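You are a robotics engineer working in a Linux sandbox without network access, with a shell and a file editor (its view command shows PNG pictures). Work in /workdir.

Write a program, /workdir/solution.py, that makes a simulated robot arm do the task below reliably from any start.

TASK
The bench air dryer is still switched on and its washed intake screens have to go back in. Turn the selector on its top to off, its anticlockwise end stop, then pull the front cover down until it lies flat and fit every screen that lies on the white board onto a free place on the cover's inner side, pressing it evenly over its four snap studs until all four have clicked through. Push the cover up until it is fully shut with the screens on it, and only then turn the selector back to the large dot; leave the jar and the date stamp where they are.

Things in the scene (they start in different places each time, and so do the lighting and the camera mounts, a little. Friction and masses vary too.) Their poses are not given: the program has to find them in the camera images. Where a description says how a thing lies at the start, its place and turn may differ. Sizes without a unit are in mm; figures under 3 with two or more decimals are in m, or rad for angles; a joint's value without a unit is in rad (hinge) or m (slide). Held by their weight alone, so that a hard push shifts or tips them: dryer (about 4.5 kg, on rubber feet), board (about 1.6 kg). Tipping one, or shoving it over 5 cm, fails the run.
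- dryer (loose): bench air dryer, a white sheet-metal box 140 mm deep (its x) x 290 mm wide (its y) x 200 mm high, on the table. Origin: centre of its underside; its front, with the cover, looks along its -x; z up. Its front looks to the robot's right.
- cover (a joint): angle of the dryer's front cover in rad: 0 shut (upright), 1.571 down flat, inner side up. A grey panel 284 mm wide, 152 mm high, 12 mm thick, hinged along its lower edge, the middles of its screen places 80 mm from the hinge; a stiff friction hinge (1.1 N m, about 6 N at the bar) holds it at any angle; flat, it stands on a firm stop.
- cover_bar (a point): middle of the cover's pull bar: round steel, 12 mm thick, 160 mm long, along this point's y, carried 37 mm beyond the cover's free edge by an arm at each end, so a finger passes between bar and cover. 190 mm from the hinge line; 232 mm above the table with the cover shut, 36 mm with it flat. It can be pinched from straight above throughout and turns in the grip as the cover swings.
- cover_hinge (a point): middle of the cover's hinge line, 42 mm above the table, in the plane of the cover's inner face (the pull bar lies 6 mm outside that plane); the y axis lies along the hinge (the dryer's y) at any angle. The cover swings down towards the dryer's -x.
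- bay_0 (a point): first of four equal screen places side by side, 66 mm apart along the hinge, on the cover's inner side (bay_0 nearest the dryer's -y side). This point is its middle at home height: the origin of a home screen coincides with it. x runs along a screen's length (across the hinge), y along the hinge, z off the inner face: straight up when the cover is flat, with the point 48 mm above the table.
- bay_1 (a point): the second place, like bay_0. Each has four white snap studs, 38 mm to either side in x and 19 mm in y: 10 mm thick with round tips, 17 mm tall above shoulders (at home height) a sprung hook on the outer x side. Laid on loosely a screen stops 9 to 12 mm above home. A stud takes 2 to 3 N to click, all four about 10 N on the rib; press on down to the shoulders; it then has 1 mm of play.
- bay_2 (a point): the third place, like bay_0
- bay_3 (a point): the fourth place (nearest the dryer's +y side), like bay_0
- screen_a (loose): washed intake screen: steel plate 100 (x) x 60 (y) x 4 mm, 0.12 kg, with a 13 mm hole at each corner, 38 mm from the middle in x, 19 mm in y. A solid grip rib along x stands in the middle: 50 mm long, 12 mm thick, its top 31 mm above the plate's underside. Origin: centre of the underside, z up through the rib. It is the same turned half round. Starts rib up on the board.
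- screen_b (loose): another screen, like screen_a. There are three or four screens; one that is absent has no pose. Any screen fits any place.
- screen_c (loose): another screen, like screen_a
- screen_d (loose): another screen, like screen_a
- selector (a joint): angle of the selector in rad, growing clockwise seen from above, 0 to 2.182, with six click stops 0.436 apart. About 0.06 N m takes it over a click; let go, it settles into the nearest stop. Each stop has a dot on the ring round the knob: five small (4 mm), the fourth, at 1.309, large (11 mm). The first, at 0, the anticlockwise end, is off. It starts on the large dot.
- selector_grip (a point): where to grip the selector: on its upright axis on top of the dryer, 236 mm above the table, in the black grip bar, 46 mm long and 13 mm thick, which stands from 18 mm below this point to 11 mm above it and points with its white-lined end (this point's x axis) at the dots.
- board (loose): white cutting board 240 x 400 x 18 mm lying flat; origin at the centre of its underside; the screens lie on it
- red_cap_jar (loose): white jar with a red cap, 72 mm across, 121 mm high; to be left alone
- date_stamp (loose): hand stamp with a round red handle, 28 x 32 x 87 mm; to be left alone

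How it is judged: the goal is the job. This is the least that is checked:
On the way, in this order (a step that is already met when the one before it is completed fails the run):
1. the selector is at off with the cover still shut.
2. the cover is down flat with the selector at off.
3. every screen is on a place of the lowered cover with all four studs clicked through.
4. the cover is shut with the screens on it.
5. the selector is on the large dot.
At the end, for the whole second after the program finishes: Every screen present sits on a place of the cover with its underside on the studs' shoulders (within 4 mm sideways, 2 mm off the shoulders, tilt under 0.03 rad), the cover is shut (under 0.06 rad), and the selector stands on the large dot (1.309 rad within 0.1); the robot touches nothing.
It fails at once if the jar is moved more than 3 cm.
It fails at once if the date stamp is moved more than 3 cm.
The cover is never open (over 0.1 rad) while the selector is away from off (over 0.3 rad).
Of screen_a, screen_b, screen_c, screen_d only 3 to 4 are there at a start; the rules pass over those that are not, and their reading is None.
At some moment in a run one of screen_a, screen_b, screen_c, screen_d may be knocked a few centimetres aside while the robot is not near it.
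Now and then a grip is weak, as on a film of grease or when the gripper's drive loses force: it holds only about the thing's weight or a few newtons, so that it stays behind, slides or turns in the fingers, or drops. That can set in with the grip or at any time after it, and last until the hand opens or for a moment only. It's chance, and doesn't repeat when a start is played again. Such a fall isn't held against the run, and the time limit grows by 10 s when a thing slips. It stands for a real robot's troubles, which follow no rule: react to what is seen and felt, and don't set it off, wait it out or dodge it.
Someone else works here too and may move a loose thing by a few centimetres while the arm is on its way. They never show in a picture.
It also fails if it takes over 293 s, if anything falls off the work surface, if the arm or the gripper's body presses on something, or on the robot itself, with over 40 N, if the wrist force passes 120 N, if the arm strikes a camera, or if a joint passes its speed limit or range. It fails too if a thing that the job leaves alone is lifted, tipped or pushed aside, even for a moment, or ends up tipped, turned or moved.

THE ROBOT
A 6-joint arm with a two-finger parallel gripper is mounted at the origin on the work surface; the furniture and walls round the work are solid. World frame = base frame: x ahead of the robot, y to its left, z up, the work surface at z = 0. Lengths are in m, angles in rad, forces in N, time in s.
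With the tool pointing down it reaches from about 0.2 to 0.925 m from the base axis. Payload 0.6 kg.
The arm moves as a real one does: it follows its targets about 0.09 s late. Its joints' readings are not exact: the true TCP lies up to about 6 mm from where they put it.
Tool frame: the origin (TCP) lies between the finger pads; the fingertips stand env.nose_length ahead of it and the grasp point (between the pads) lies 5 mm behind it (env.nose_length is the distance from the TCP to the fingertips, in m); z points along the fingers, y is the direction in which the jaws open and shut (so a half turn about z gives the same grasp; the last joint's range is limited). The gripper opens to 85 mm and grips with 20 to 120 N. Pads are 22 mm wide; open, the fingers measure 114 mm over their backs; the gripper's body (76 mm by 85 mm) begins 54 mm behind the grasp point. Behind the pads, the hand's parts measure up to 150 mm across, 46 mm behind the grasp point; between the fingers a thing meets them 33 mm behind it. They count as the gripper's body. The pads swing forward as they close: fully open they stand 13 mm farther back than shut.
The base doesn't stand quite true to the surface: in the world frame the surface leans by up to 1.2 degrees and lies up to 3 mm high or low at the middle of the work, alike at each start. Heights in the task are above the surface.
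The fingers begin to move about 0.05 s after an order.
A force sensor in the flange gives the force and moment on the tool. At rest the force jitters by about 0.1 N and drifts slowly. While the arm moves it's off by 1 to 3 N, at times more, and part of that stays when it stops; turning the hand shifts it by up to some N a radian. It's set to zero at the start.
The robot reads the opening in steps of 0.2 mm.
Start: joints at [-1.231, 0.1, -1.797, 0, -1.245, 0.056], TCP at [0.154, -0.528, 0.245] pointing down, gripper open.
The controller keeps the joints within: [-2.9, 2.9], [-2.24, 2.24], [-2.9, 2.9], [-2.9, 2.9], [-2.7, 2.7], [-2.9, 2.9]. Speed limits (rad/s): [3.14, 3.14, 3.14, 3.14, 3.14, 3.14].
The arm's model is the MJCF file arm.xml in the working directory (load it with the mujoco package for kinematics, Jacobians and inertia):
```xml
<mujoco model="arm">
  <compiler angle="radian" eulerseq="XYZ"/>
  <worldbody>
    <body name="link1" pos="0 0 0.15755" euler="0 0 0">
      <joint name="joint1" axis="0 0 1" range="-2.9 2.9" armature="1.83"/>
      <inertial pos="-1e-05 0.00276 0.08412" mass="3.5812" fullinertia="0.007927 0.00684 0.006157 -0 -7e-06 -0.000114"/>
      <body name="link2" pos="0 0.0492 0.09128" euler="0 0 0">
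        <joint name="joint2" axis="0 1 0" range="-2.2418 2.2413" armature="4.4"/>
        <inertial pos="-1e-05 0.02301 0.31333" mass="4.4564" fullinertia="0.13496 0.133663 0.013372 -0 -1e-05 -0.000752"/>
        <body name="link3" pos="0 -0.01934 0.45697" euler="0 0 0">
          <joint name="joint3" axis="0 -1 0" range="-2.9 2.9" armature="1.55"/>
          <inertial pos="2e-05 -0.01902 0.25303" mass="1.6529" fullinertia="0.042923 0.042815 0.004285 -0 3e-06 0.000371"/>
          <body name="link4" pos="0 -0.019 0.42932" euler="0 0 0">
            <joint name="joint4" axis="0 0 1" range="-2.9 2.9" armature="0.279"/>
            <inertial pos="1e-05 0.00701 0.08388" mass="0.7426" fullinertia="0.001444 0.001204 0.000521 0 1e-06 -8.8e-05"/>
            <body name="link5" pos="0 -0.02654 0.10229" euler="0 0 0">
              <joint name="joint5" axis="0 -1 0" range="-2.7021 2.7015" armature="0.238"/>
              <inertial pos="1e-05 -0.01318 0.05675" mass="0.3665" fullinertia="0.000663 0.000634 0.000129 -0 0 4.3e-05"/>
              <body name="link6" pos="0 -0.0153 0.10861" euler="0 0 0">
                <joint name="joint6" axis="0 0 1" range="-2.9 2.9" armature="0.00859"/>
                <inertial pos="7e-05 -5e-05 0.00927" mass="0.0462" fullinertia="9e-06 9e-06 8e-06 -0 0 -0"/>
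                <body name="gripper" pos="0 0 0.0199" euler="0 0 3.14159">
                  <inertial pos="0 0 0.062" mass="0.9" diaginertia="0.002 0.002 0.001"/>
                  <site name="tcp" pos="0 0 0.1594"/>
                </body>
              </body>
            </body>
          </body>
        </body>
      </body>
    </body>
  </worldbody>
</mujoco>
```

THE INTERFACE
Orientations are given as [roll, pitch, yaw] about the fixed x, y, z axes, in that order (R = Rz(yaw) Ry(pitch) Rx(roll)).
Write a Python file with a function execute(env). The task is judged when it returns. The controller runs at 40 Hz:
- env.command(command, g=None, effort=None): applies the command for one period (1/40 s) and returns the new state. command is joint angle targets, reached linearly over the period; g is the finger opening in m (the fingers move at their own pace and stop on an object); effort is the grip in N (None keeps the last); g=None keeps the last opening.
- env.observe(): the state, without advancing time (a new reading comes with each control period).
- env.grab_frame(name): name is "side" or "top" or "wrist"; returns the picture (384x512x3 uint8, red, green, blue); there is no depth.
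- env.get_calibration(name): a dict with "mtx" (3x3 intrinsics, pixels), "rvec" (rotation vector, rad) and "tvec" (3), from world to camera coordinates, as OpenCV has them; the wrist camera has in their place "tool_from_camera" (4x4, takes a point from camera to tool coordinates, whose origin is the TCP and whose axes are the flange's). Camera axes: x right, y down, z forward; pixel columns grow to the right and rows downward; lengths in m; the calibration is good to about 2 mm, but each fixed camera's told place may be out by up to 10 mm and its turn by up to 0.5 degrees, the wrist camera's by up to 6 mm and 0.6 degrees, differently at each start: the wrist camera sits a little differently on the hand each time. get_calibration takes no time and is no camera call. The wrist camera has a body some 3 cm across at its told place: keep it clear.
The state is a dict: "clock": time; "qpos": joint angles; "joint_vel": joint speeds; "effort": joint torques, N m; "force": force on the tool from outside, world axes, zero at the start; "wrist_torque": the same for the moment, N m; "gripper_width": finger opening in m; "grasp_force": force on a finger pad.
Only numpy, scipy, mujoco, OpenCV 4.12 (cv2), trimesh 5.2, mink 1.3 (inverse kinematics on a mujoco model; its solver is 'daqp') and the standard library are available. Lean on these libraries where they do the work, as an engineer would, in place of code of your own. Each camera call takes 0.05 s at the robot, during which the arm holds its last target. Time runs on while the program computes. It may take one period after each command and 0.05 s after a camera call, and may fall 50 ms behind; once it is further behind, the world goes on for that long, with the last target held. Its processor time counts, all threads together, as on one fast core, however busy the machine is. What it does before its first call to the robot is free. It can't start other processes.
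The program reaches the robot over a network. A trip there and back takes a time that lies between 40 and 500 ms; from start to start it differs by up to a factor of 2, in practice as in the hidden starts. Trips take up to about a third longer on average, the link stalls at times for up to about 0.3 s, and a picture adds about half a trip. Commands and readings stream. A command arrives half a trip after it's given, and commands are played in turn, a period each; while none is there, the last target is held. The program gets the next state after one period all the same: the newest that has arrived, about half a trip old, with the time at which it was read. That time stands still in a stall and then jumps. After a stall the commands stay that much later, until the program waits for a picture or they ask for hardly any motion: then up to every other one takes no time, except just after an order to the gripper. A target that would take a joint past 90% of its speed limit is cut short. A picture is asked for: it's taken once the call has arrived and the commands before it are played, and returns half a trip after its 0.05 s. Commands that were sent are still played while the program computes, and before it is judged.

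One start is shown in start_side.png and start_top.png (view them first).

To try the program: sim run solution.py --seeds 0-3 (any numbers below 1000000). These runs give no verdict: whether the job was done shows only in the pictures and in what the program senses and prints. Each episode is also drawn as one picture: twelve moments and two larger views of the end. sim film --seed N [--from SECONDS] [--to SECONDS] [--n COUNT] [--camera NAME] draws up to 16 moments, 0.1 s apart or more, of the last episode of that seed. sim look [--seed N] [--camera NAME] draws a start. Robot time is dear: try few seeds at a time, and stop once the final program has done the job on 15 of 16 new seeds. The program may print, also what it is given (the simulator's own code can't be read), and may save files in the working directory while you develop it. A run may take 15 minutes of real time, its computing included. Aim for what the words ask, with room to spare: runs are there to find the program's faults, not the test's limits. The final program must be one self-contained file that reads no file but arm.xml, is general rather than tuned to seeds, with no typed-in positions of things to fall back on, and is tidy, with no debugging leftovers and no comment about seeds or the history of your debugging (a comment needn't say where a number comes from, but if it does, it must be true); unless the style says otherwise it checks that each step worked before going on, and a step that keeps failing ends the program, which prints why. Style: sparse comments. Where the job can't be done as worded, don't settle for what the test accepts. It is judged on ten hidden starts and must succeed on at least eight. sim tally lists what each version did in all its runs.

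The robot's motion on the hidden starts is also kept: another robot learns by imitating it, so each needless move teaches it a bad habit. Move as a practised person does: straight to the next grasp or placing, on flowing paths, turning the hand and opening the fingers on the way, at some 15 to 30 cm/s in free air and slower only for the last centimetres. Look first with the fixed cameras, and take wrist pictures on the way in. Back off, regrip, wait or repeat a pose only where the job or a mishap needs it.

View /workdir/start_side.png

View /workdir/start_top.png

```bash
cd /workdir; ls -la; cat arm.xml | head -5; sim --help; sim run --help; sim look --help; sim film --help; nproc; python -c "import sys;print(sys.version)"; pip list 2>/dev/null
```

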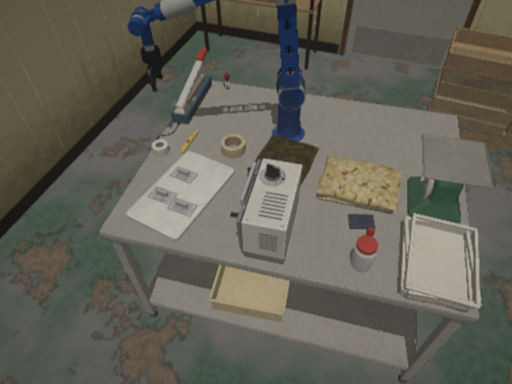

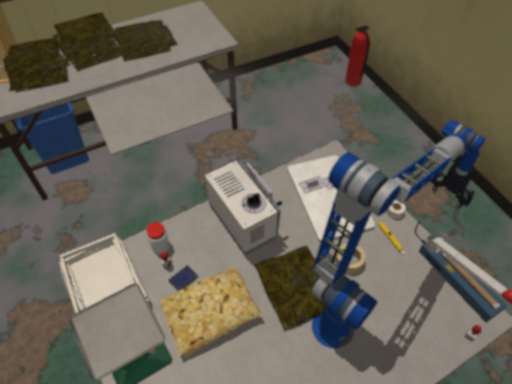

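```text
total 488
drwxr-xr-x  3 agent agent   4096 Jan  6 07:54 .
drwxr-xr-x 23 root  root    4096 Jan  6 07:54 ..
-rw-r--r--  1 agent agent   2065 Jan  1  1970 arm.xml
drwxr-xr-x  2 agent agent   4096 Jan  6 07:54 pics
-rw-r--r--  1 agent agent 232245 Jan  1  1970 start_side.png
-rw-r--r--  1 agent agent 248520 Jan  1  1970 start_top.png
<mujoco model="arm">
  <compiler angle="radian" eulerseq="XYZ"/>
  <worldbody>
    <body name="link1" pos="0 0 0.15755" euler="0 0 0">
      <joint name="joint1" axis="0 0 1" range="-2.9 2.9" armature="1.83"/>
usage: sim [-h] {run,look,film,tally} ...

positional arguments:
  {run,look,film,tally}

options:
  -h, --help            show this help message and exit
usage: sim run [-h] [--seeds SEEDS] [--film] program

positional arguments:
  program

options:
  -h, --help     show this help message and exit
  --seeds SEEDS
  --film
usage: sim look [-h] [--seed SEED] [--camera CAMERA]

options:
  -h, --help       show this help message and exit
  --seed SEED
  --camera CAMERA
usage: sim film [-h] [--seed SEED] [--from START] [--to STOP] [--n N]
                [--camera CAMERA]

options:
  -h, --help       show this help message and exit
  --seed SEED
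  --from START
  --to STOP
  --n N
  --camera CAMERA
4
3.13.15 (main, Aug  5 2026, 12:25:43) [GCC 15.3.0]
```

```bash
cd /workdir; mkdir -p data; cat > grab.py <<'E'
import numpy as np, pickle, os, time
def execute(env):
    s=env.observe(); d={'s':s,'nose':env.nose_length}
    for n in ('side','top','wrist'):
        d[n]=env.grab_frame(n); d['c'+n]=env.get_calibration(n); print(n,env.observe()['clock'])
    k=len([f for f in os.listdir('data') if f.startswith('g')])
    pickle.dump(d,open(f'data/g{k}_{int(time.time()*1000)%100000}.pkl','wb'))
    print(s,env.nose_length,[a for a in dir(env) if not a.startswith('_')])
    for n in ('side','top','wrist'): print(d['c'+n])
E
time sim run grab.py --seeds 0; ls data pics; sim tally
```

```text
seed 0: ran (1.95 s)
  peaks (forces smoothed over 0.04 s; joint_speed as a share of its limit): {'wrist_N': 0.02, 'joint_speed': 0.0}
  printed:
    side 0.1667
    top 0.3833
    wrist 0.5917
    {'clock': 0.0, 'qpos': array([-1.23060198e+00,  1.00324699e-01, -1.79711079e+00,  6.56275681e-05,
           -1.24474804e+00,  5.63896869e-02]), 'joint_vel': array([ 0.00056082, -0.00042661, -0.00138895, -0.00044898, -0.00126014,
           -0.00038003]), 'effort': array([-3.79891965e-02, -1.70830181e+01,  1.47893893e+01, -4.54291317e-01,
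            5.43981723e-03,  1.69898123e-03]), 'force': array([0., 0., 0.]), 'wrist_torque': array([-5.01934582e-05, -7.06237992e-04,  4.27210706e-04]), 'grasp_force': 0.0, 'gripper_width': 0.08544} 0.014 ['IKError', 'command', 'get_calibration', 'grab_frame', 'nose_length', 'observe']
    {'mtx': array([[394.42936408,   0.        , 255.5663958 ],
           [  0.        , 394.42936408, 193.92526901],
           [  0.        ,   0.        ,   1.        ]]), 'rvec': array([ 1.49867872,  2.16913547, -0.80602969]), 'tvec': array([ 0.16696028, -0.28199807,  1.75799867])}
    {'mtx': array([[458.55577517,   0.        , 257.13832675],
           [  0.        , 458.55577517, 186.24919494],
           [  0.        ,   0.        ,   1.        ]]), 'rvec': array([ 1.44890815, -2.27261295,  0.76840521]), 'tvec': array([0.27719453, 0.47608881, 1.57449178])}
    {'mtx': array([[302.87985953,   0.        , 249.53913324],
           [  0.        , 302.87985953, 193.76282377],
           [  0.        ,   0.        ,   1.        ]]), 'tool_from_camera': array([[ 2.35996729e-04, -9.58675412e-01, -2.84502020e-01,
             7.28411042e-02],
           [ 9.99999749e-01,  4.16506644e-04, -5.73978380e-04,
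            -1.66024861e-04],
           [ 6.68755942e-04, -2.84501813e-01,  9.58675269e-01,
            -1.28592533e-01],
           [ 0.00000000e+00,  0.00000000e+00,  0.00000000e+00,
             1.00000000e+00]])}
1 run
data:
g0_55839.pkl

pics:
version 1, grab.py: 1 runs, on seeds 0; peak wrist force 0 N, highest fall 0 mm, largest shift of a thing to be left alone 0 mm
The program as it stands hasn't run.

real	0m13.612s
user	0m0.050s
sys	0m0.016s
```

```bash
cd /workdir; sed -i '/print(s,env/,$d' grab.py; time sim run grab.py --seeds 1-7 | grep -v "^    "; ls data pics; sim look --seed 1; sim look --seed 1 --camera wrist; ls . pics
```

```text
seed 1: ran (1.79 s)
  peaks (forces smoothed over 0.04 s; joint_speed as a share of its limit): {'wrist_N': 0.02, 'joint_speed': 0.0}
  printed:
seed 2: ran (1.97 s)
  peaks (forces smoothed over 0.04 s; joint_speed as a share of its limit): {'wrist_N': 0.02, 'joint_speed': 0.0}
  printed:
seed 3: ran (2.07 s)
  peaks (forces smoothed over 0.04 s; joint_speed as a share of its limit): {'wrist_N': 0.02, 'joint_speed': 0.0}
  printed:
seed 4: ran (1.87 s)
  peaks (forces smoothed over 0.04 s; joint_speed as a share of its limit): {'wrist_N': 0.02, 'joint_speed': 0.0}
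  printed:
seed 5: ran (1.83 s)
  peaks (forces smoothed over 0.04 s; joint_speed as a share of its limit): {'wrist_N': 0.02, 'joint_speed': 0.0}
  printed:
seed 6: ran (1.82 s)
  peaks (forces smoothed over 0.04 s; joint_speed as a share of its limit): {'wrist_N': 0.02, 'joint_speed': 0.0}
  printed:
seed 7: ran (1.8 s)
  peaks (forces smoothed over 0.04 s; joint_speed as a share of its limit): {'wrist_N': 0.02, 'joint_speed': 0.0}
  printed:
7 run
data:
g0_55839.pkl
g1_72431.pkl
g2_73773.pkl
g3_75062.pkl
g4_75995.pkl
g5_86776.pkl
g6_87144.pkl
g7_88833.pkl

pics:
picture: /workdir/pics/look_1.png
picture: /workdir/pics/look_2.png
.:
arm.xml
data
grab.py
pics
start_side.png
start_top.png

pics:
look_1.png
look_2.png

real	0m28.525s
user	0m0.051s
sys	0m0.015s
```

```bash
cd /workdir; cat > m.py <<'E'
import pickle,glob,cv2,numpy as np
D=[pickle.load(open(f,'rb')) for f in sorted(glob.glob('data/g*'))]
for n in ('side','top'):
    im=np.vstack([np.hstack([d[n] for d in D[i:i+3]]+[np.zeros_like(D[0][n])]*(i+3-min(i+3,len(D)))) for i in (0,3,6)])
    cv2.imwrite(f'pics/all_{n}.png',im[...,::-1])
for d in D:
    for n in ('side','top'):
        c=d['c'+n];R=cv2.Rodrigues(c['rvec'])[0];print(n,(-R.T@c['tvec']).round(3),c['mtx'][0,0].round(1),end=' ')
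    print(d['cwrist']['tool_from_camera'][:3,3].round(4),d['cwrist']['mtx'][0,0])
E
python m.py
```

View /workdir/pics/all_side.png

View /workdir/pics/all_top.png

View /workdir/pics/look_2.png

```text
side [1.319 0.34  1.159] 394.4 top [-0.396  0.501  1.541] 458.6 [ 0.0728 -0.0002 -0.1286] 302.8798595252439
side [1.336 0.344 1.183] 394.4 top [-0.401  0.492  1.533] 458.6 [ 0.0728 -0.0002 -0.1286] 302.8798595252439
side [1.318 0.341 1.176] 394.4 top [-0.397  0.483  1.561] 458.6 [ 0.0728 -0.0002 -0.1286] 302.8798595252439
side [1.342 0.342 1.179] 394.4 top [-0.412  0.483  1.566] 458.6 [ 0.0728 -0.0002 -0.1286] 302.8798595252439
side [1.325 0.344 1.184] 394.4 top [-0.398  0.49   1.528] 458.6 [ 0.0728 -0.0002 -0.1286] 302.8798595252439
side [1.345 0.334 1.171] 394.4 top [-0.423  0.489  1.559] 458.6 [ 0.0728 -0.0002 -0.1286] 302.8798595252439
side [1.32  0.339 1.187] 394.4 top [-0.417  0.472  1.563] 458.6 [ 0.0728 -0.0002 -0.1286] 302.8798595252439
side [1.319 0.323 1.156] 394.4 top [-0.401  0.499  1.531] 458.6 [ 0.0728 -0.0002 -0.1286] 302.8798595252439
```

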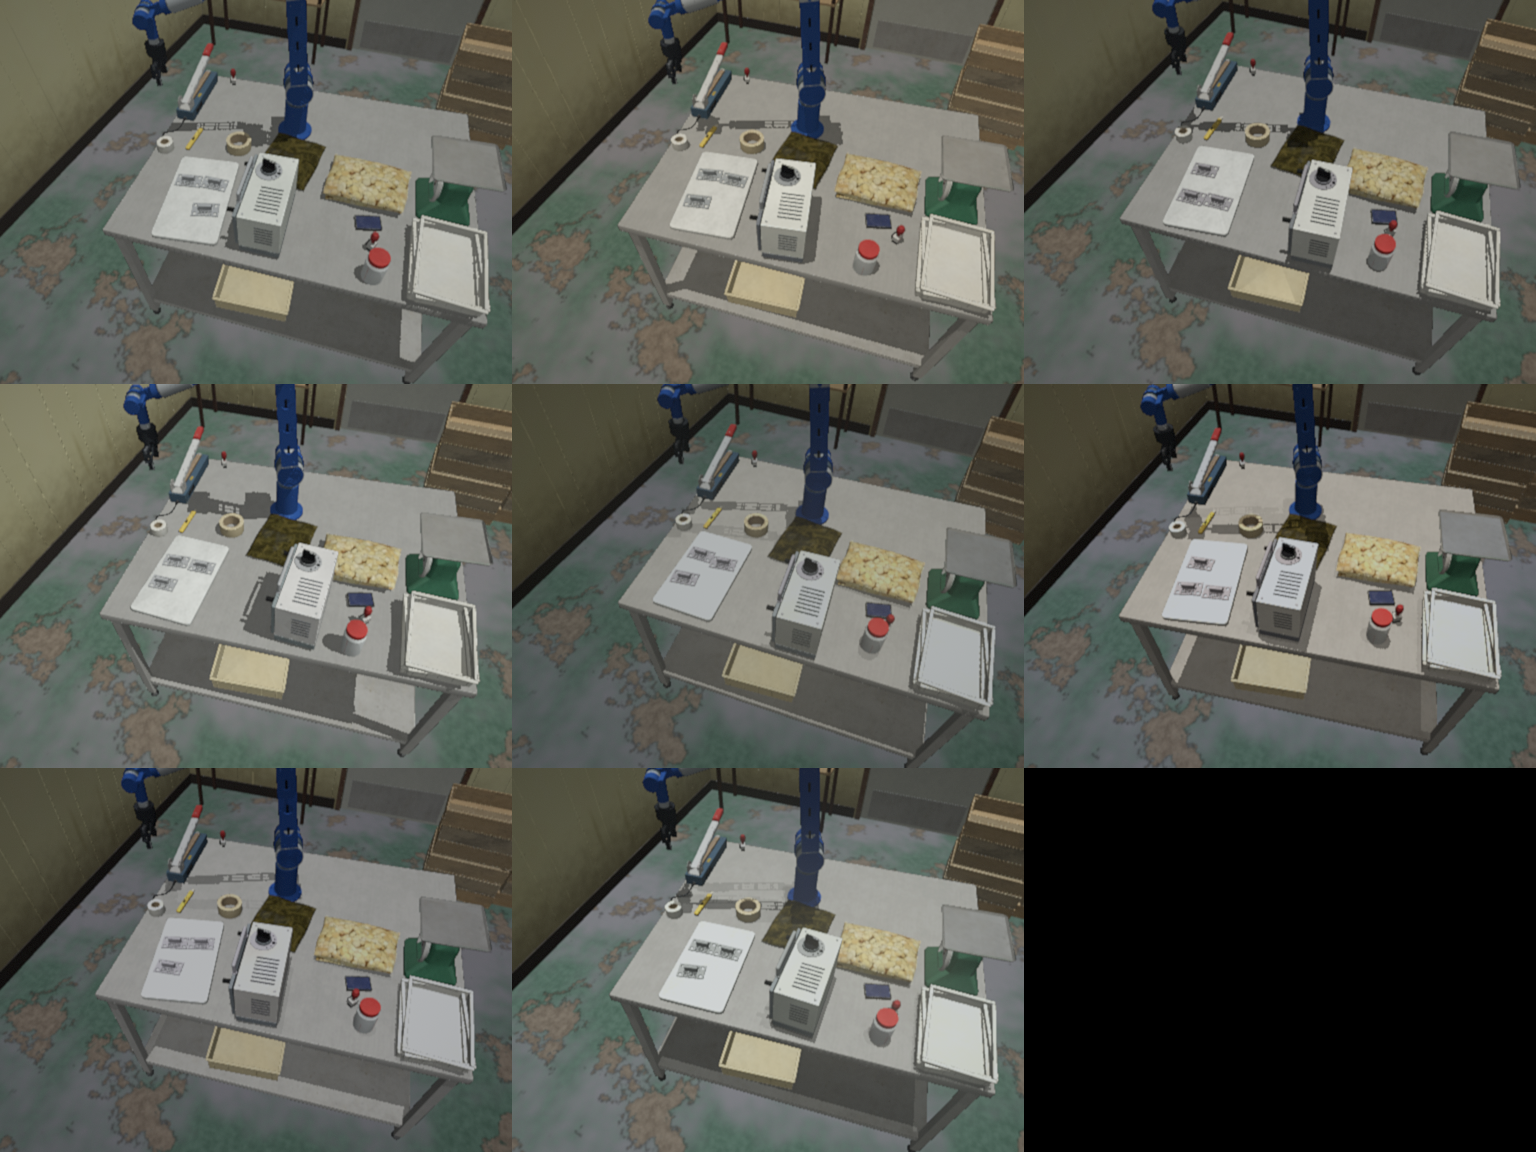

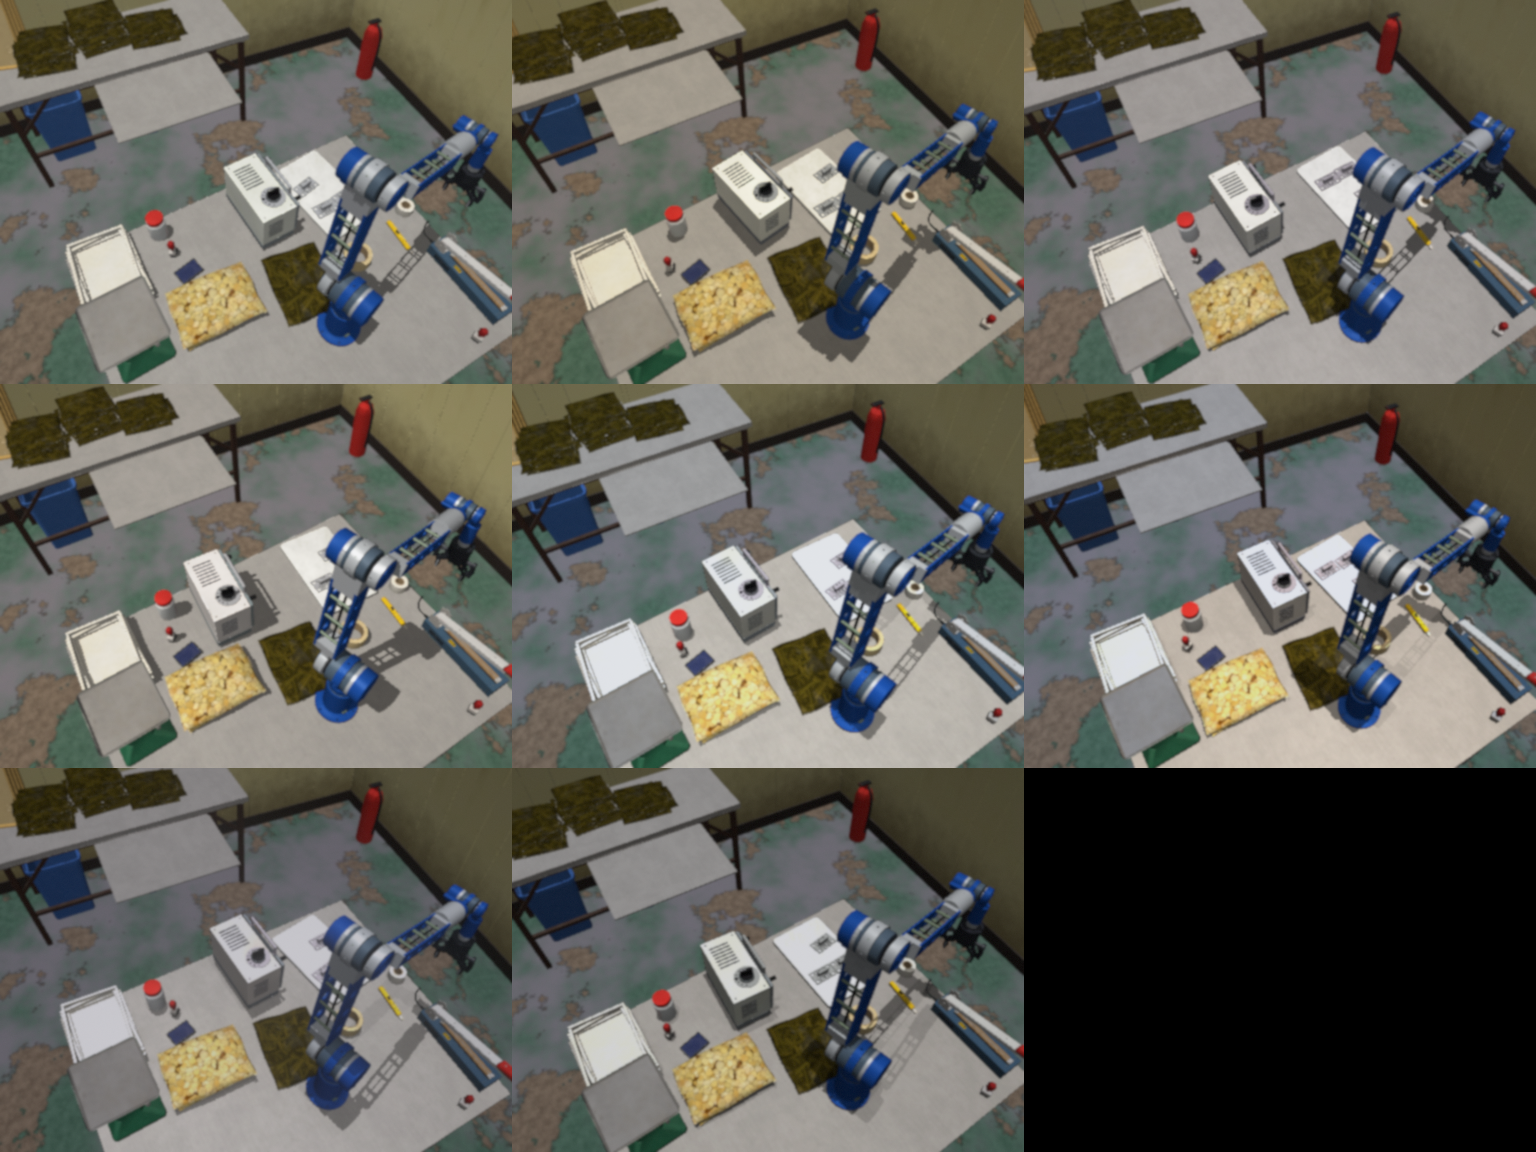

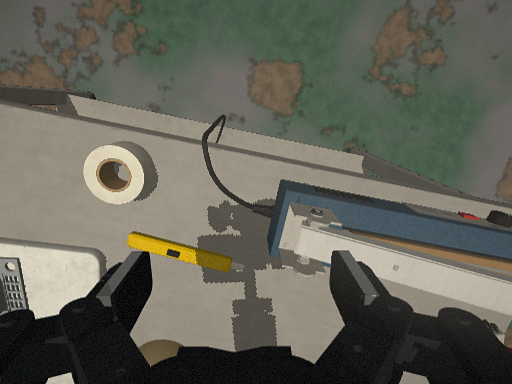

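```bash
cd /workdir; cat > m.py <<'E'
import pickle,glob,cv2,numpy as np
D=[pickle.load(open(f,'rb')) for f in sorted(glob.glob('data/g*'))]
def rect(im,c,z,x0,x1,y0,y1,s):
    R=cv2.Rodrigues(c['rvec'])[0];t=c['tvec']
    A=np.array([[s,0,x0],[0,-s,y1],[0,0,z]])
    M=R@A;M[:,2]+=t
    return cv2.warpPerspective(im,c['mtx']@M,(int((x1-x0)/s),int((y1-y0)/s)),flags=cv2.INTER_CUBIC|cv2.WARP_INVERSE_MAP)
rows=[]
for d in D[:4]:
    rows.append(np.vstack([rect(d['side'],d['cside'],.2,.25,.8,-.25,.25,.00125),rect(d['top'],d['ctop'],.2,.25,.8,-.25,.25,.00125),rect(d['side'],d['cside'],.022,.25,.8,-.6,-.1,.00125)]))
cv2.imwrite('pics/a.png',np.hstack(rows)[...,::-1])
E
python m.py
```

View /workdir/pics/a.png

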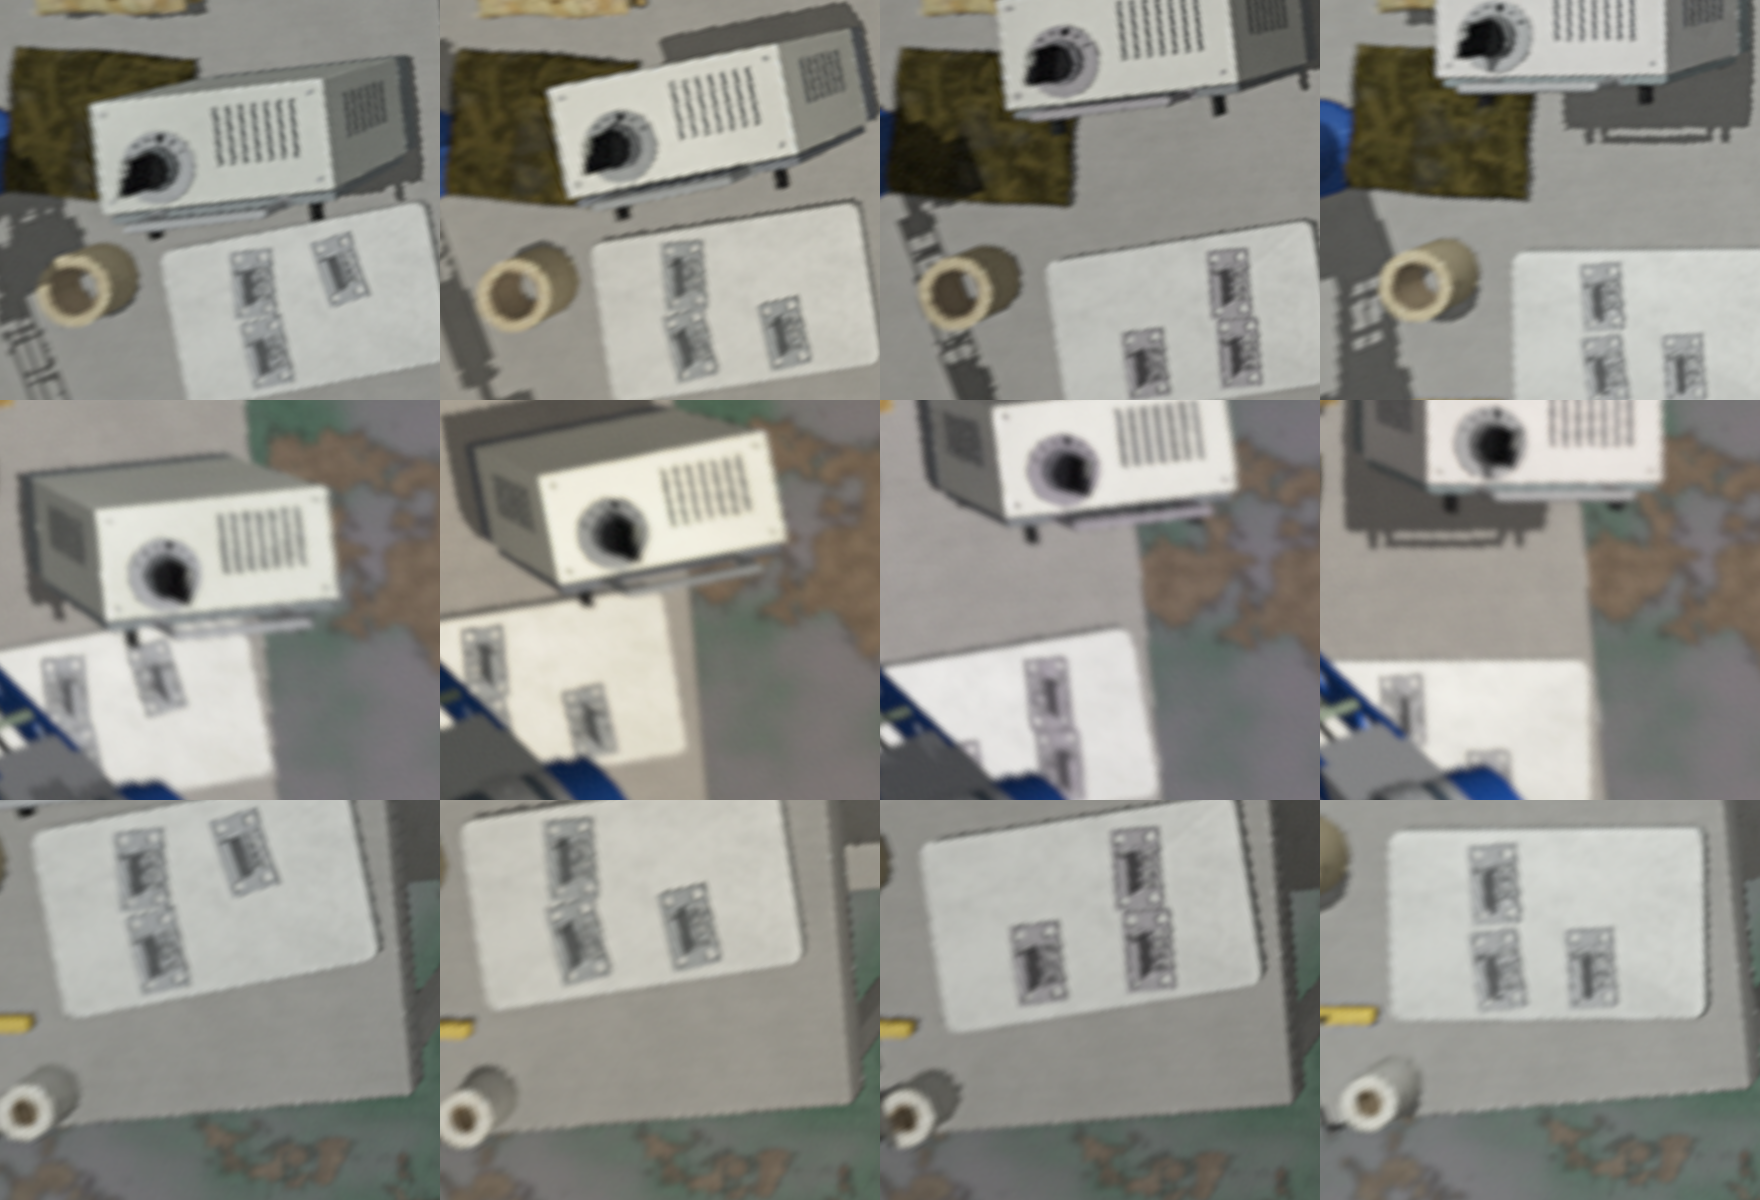

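```bash
cd /workdir; cat > core.py <<'E'
import numpy as np, mujoco, cv2, pickle
from scipy.spatial.transform import Rotation as Rot
M=mujoco.MjModel.from_xml_path('arm.xml');Dd=mujoco.MjData(M)
def fk(q):
    Dd.qpos[:]=q;mujoco.mj_kinematics(M,Dd);T=np.eye(4);T[:3,:3]=Dd.site_xmat[0].reshape(3,3);T[:3,3]=Dd.site_xpos[0];return T
def ik(T,q):
    q=q.copy();J=np.zeros((6,6))
    for _ in range(20):
        C=fk(q);e=np.r_[T[:3,3]-C[:3,3],cv2.Rodrigues(T[:3,:3]@C[:3,:3].T)[0].ravel()]
        if abs(e).max()<1e-6:break
        mujoco.mj_comPos(M,Dd);mujoco.mj_jacSite(M,Dd,J[:3],J[3:],0);q+=np.linalg.solve(J,e)
    return q
def pose(p):
    a=p[3];T=np.eye(4);T[:3,:3]=[[np.cos(a),np.sin(a),0],[np.sin(a),-np.cos(a),0],[0,0,-1]];T[:3,3]=p[:3];return T
class A:
    def __init__(s,env):
        s.env=env;s.q=env.observe()['qpos'].copy();T=fk(s.q);s.p=np.r_[T[:3,3],np.arctan2(T[1,0],T[0,0])];s.pics=[];s.log=[];s.tag=''
    def cmd(s,p,g=None,e=None):
        s.p=np.array(p,float);s.q=ik(pose(s.p),s.q);st=s.env.command(s.q,g,e);s.log.append((s.tag,s.p,st));return st
    def go(s,p,g=None,v=.2,e=None,T=None):
        p=np.array(p,float);p0=s.p;T=T or max(np.linalg.norm((p-p0)[:3])/v,abs(p-p0)[3]/1.,.4);n=int(T*40)
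        for i in range(1,n+1):
            u=i/n;s.cmd(p0+(p-p0)*u**3*(10-15*u+6*u*u),g,e)
    def hold(s,t,g=None,e=None):
        for i in range(int(t*40)):s.cmd(s.p,g,e)
    def pic(s,tag,n='wrist'):
        s.hold(.2);im=s.env.grab_frame(n);st=s.env.observe();s.pics.append(dict(tag=tag,im=im,st=st,cal=s.env.get_calibration(n),T=fk(st['qpos']),p=s.p))
    def save(s,f):pickle.dump((s.pics,s.log),open(f,'wb'))
E
cat core.py > e1.py; cat >> e1.py <<'E'
def execute(env):
    a=A(env);print(a.p);h=-np.pi/2
    a.pic('start')
    a.go([.5,-.27,.25,h]);a.pic('board')
    a.go([.43,-.17,.13,h+.1],g=.035);a.pic('scr')
    a.go([.45,-.17,.36,h+.1]);
    a.go([.446,.04,.36,h+.1]);a.pic('sel')
    a.go([.446,.04,.29,h+.1],g=.045);a.pic('sel2')
    a.go([.446,.04,.31,-.2],g=.03);a.pic('sel3')
    a.go([.52,-.01,.30,0.1],g=.013);a.pic('bar')
    a.go([.52,.05,.40,0.1],g=0);a.pic('top')
    a.save('data/e1.pkl')
E
sim run e1.py --seeds 0
cat > show.py <<'E'
import pickle,sys,cv2,numpy as np
P,L=pickle.load(open(sys.argv[1],'rb'))
if len(sys.argv)>2:P=[P[int(i)] for i in sys.argv[2].split(',')]
s=float(sys.argv[3]) if len(sys.argv)>3 else 1
ims=[cv2.resize(p['im'],None,fx=s,fy=s,interpolation=cv2.INTER_CUBIC) for p in P]
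for i,p in zip(ims,P):cv2.putText(i,str(p['tag']),(5,15),0,.5,(255,0,0),1)
w=max(1,int(3.2/s))
while len(ims)%w:ims.append(ims[0]*0)
cv2.imwrite('pics/a.png',np.vstack([np.hstack(ims[i:i+w]) for i in range(0,len(ims),w)])[...,::-1])
E
python show.py data/e1.pkl
```

View /workdir/pics/a.png

```text
seed 0: ran (12.58 s)
  peaks (forces smoothed over 0.04 s; joint_speed as a share of its limit): {'wrist_N': 2.21, 'joint_speed': 0.57}
  printed:
    [ 0.15403044 -0.52796136  0.24501637 -1.28701004]
seed 0 drawn, picture: /workdir/pics/film_9_0.png
1 run
```

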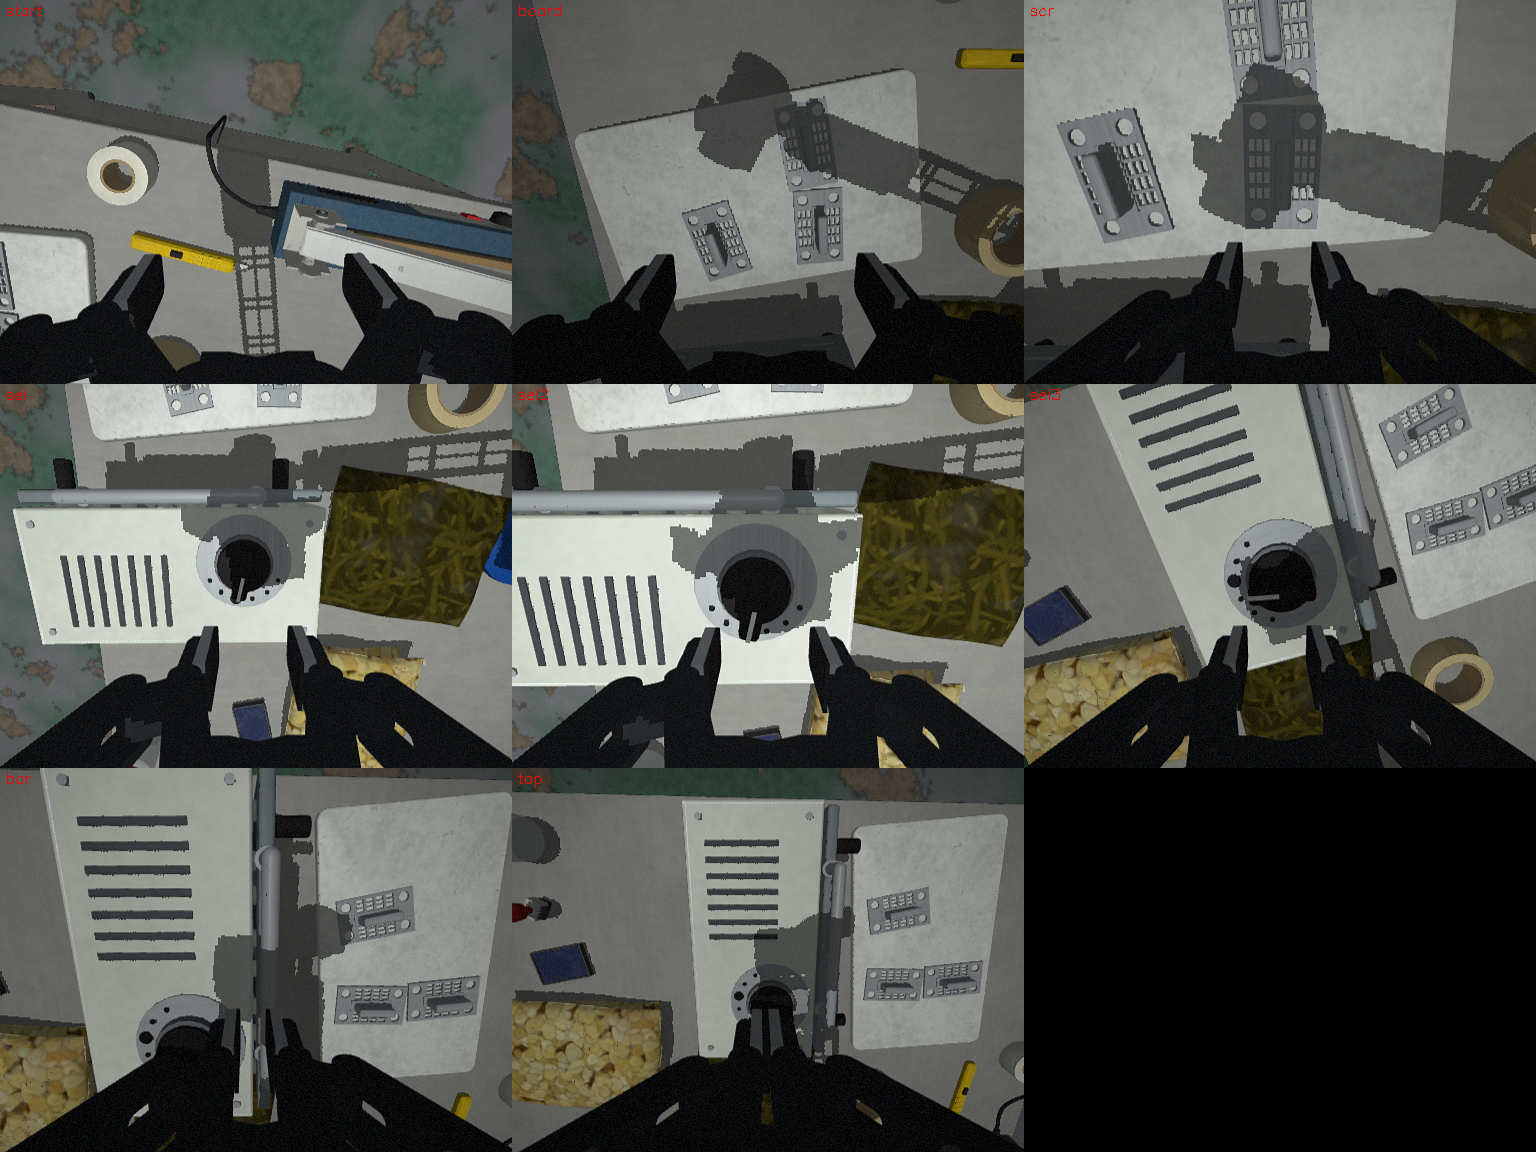

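```bash
cd /workdir; cat > m2.py <<'E'
import pickle,glob,cv2,numpy as np
P,L=pickle.load(open('data/e1.pkl','rb'))
def rect(p,z,x0,x1,y0,y1,s):
    C=np.linalg.inv(p['T']@p['cal']['tool_from_camera']);R=C[:3,:3];t=C[:3,3]
    A=np.array([[s,0,x0],[0,-s,y1],[0,0,z]])
    M=R@A;M[:,2]+=t
    return cv2.warpPerspective(p['im'],p['cal']['mtx']@M,(int((x1-x0)/s),int((y1-y0)/s)),flags=cv2.INTER_CUBIC|cv2.WARP_INVERSE_MAP)
a=np.hstack([rect(P[i],.2,.3,.7,-.05,.2,.0005) for i in (3,7)])
b=np.hstack([rect(P[i],.022,.3,.7,-.35,-.05,.0005) for i in (1,7)])
cv2.imwrite('pics/a.png',np.vstack([a,b])[...,::-1])
E
python m2.py
```

View /workdir/pics/a.png

View /workdir/pics/film_9_0.png

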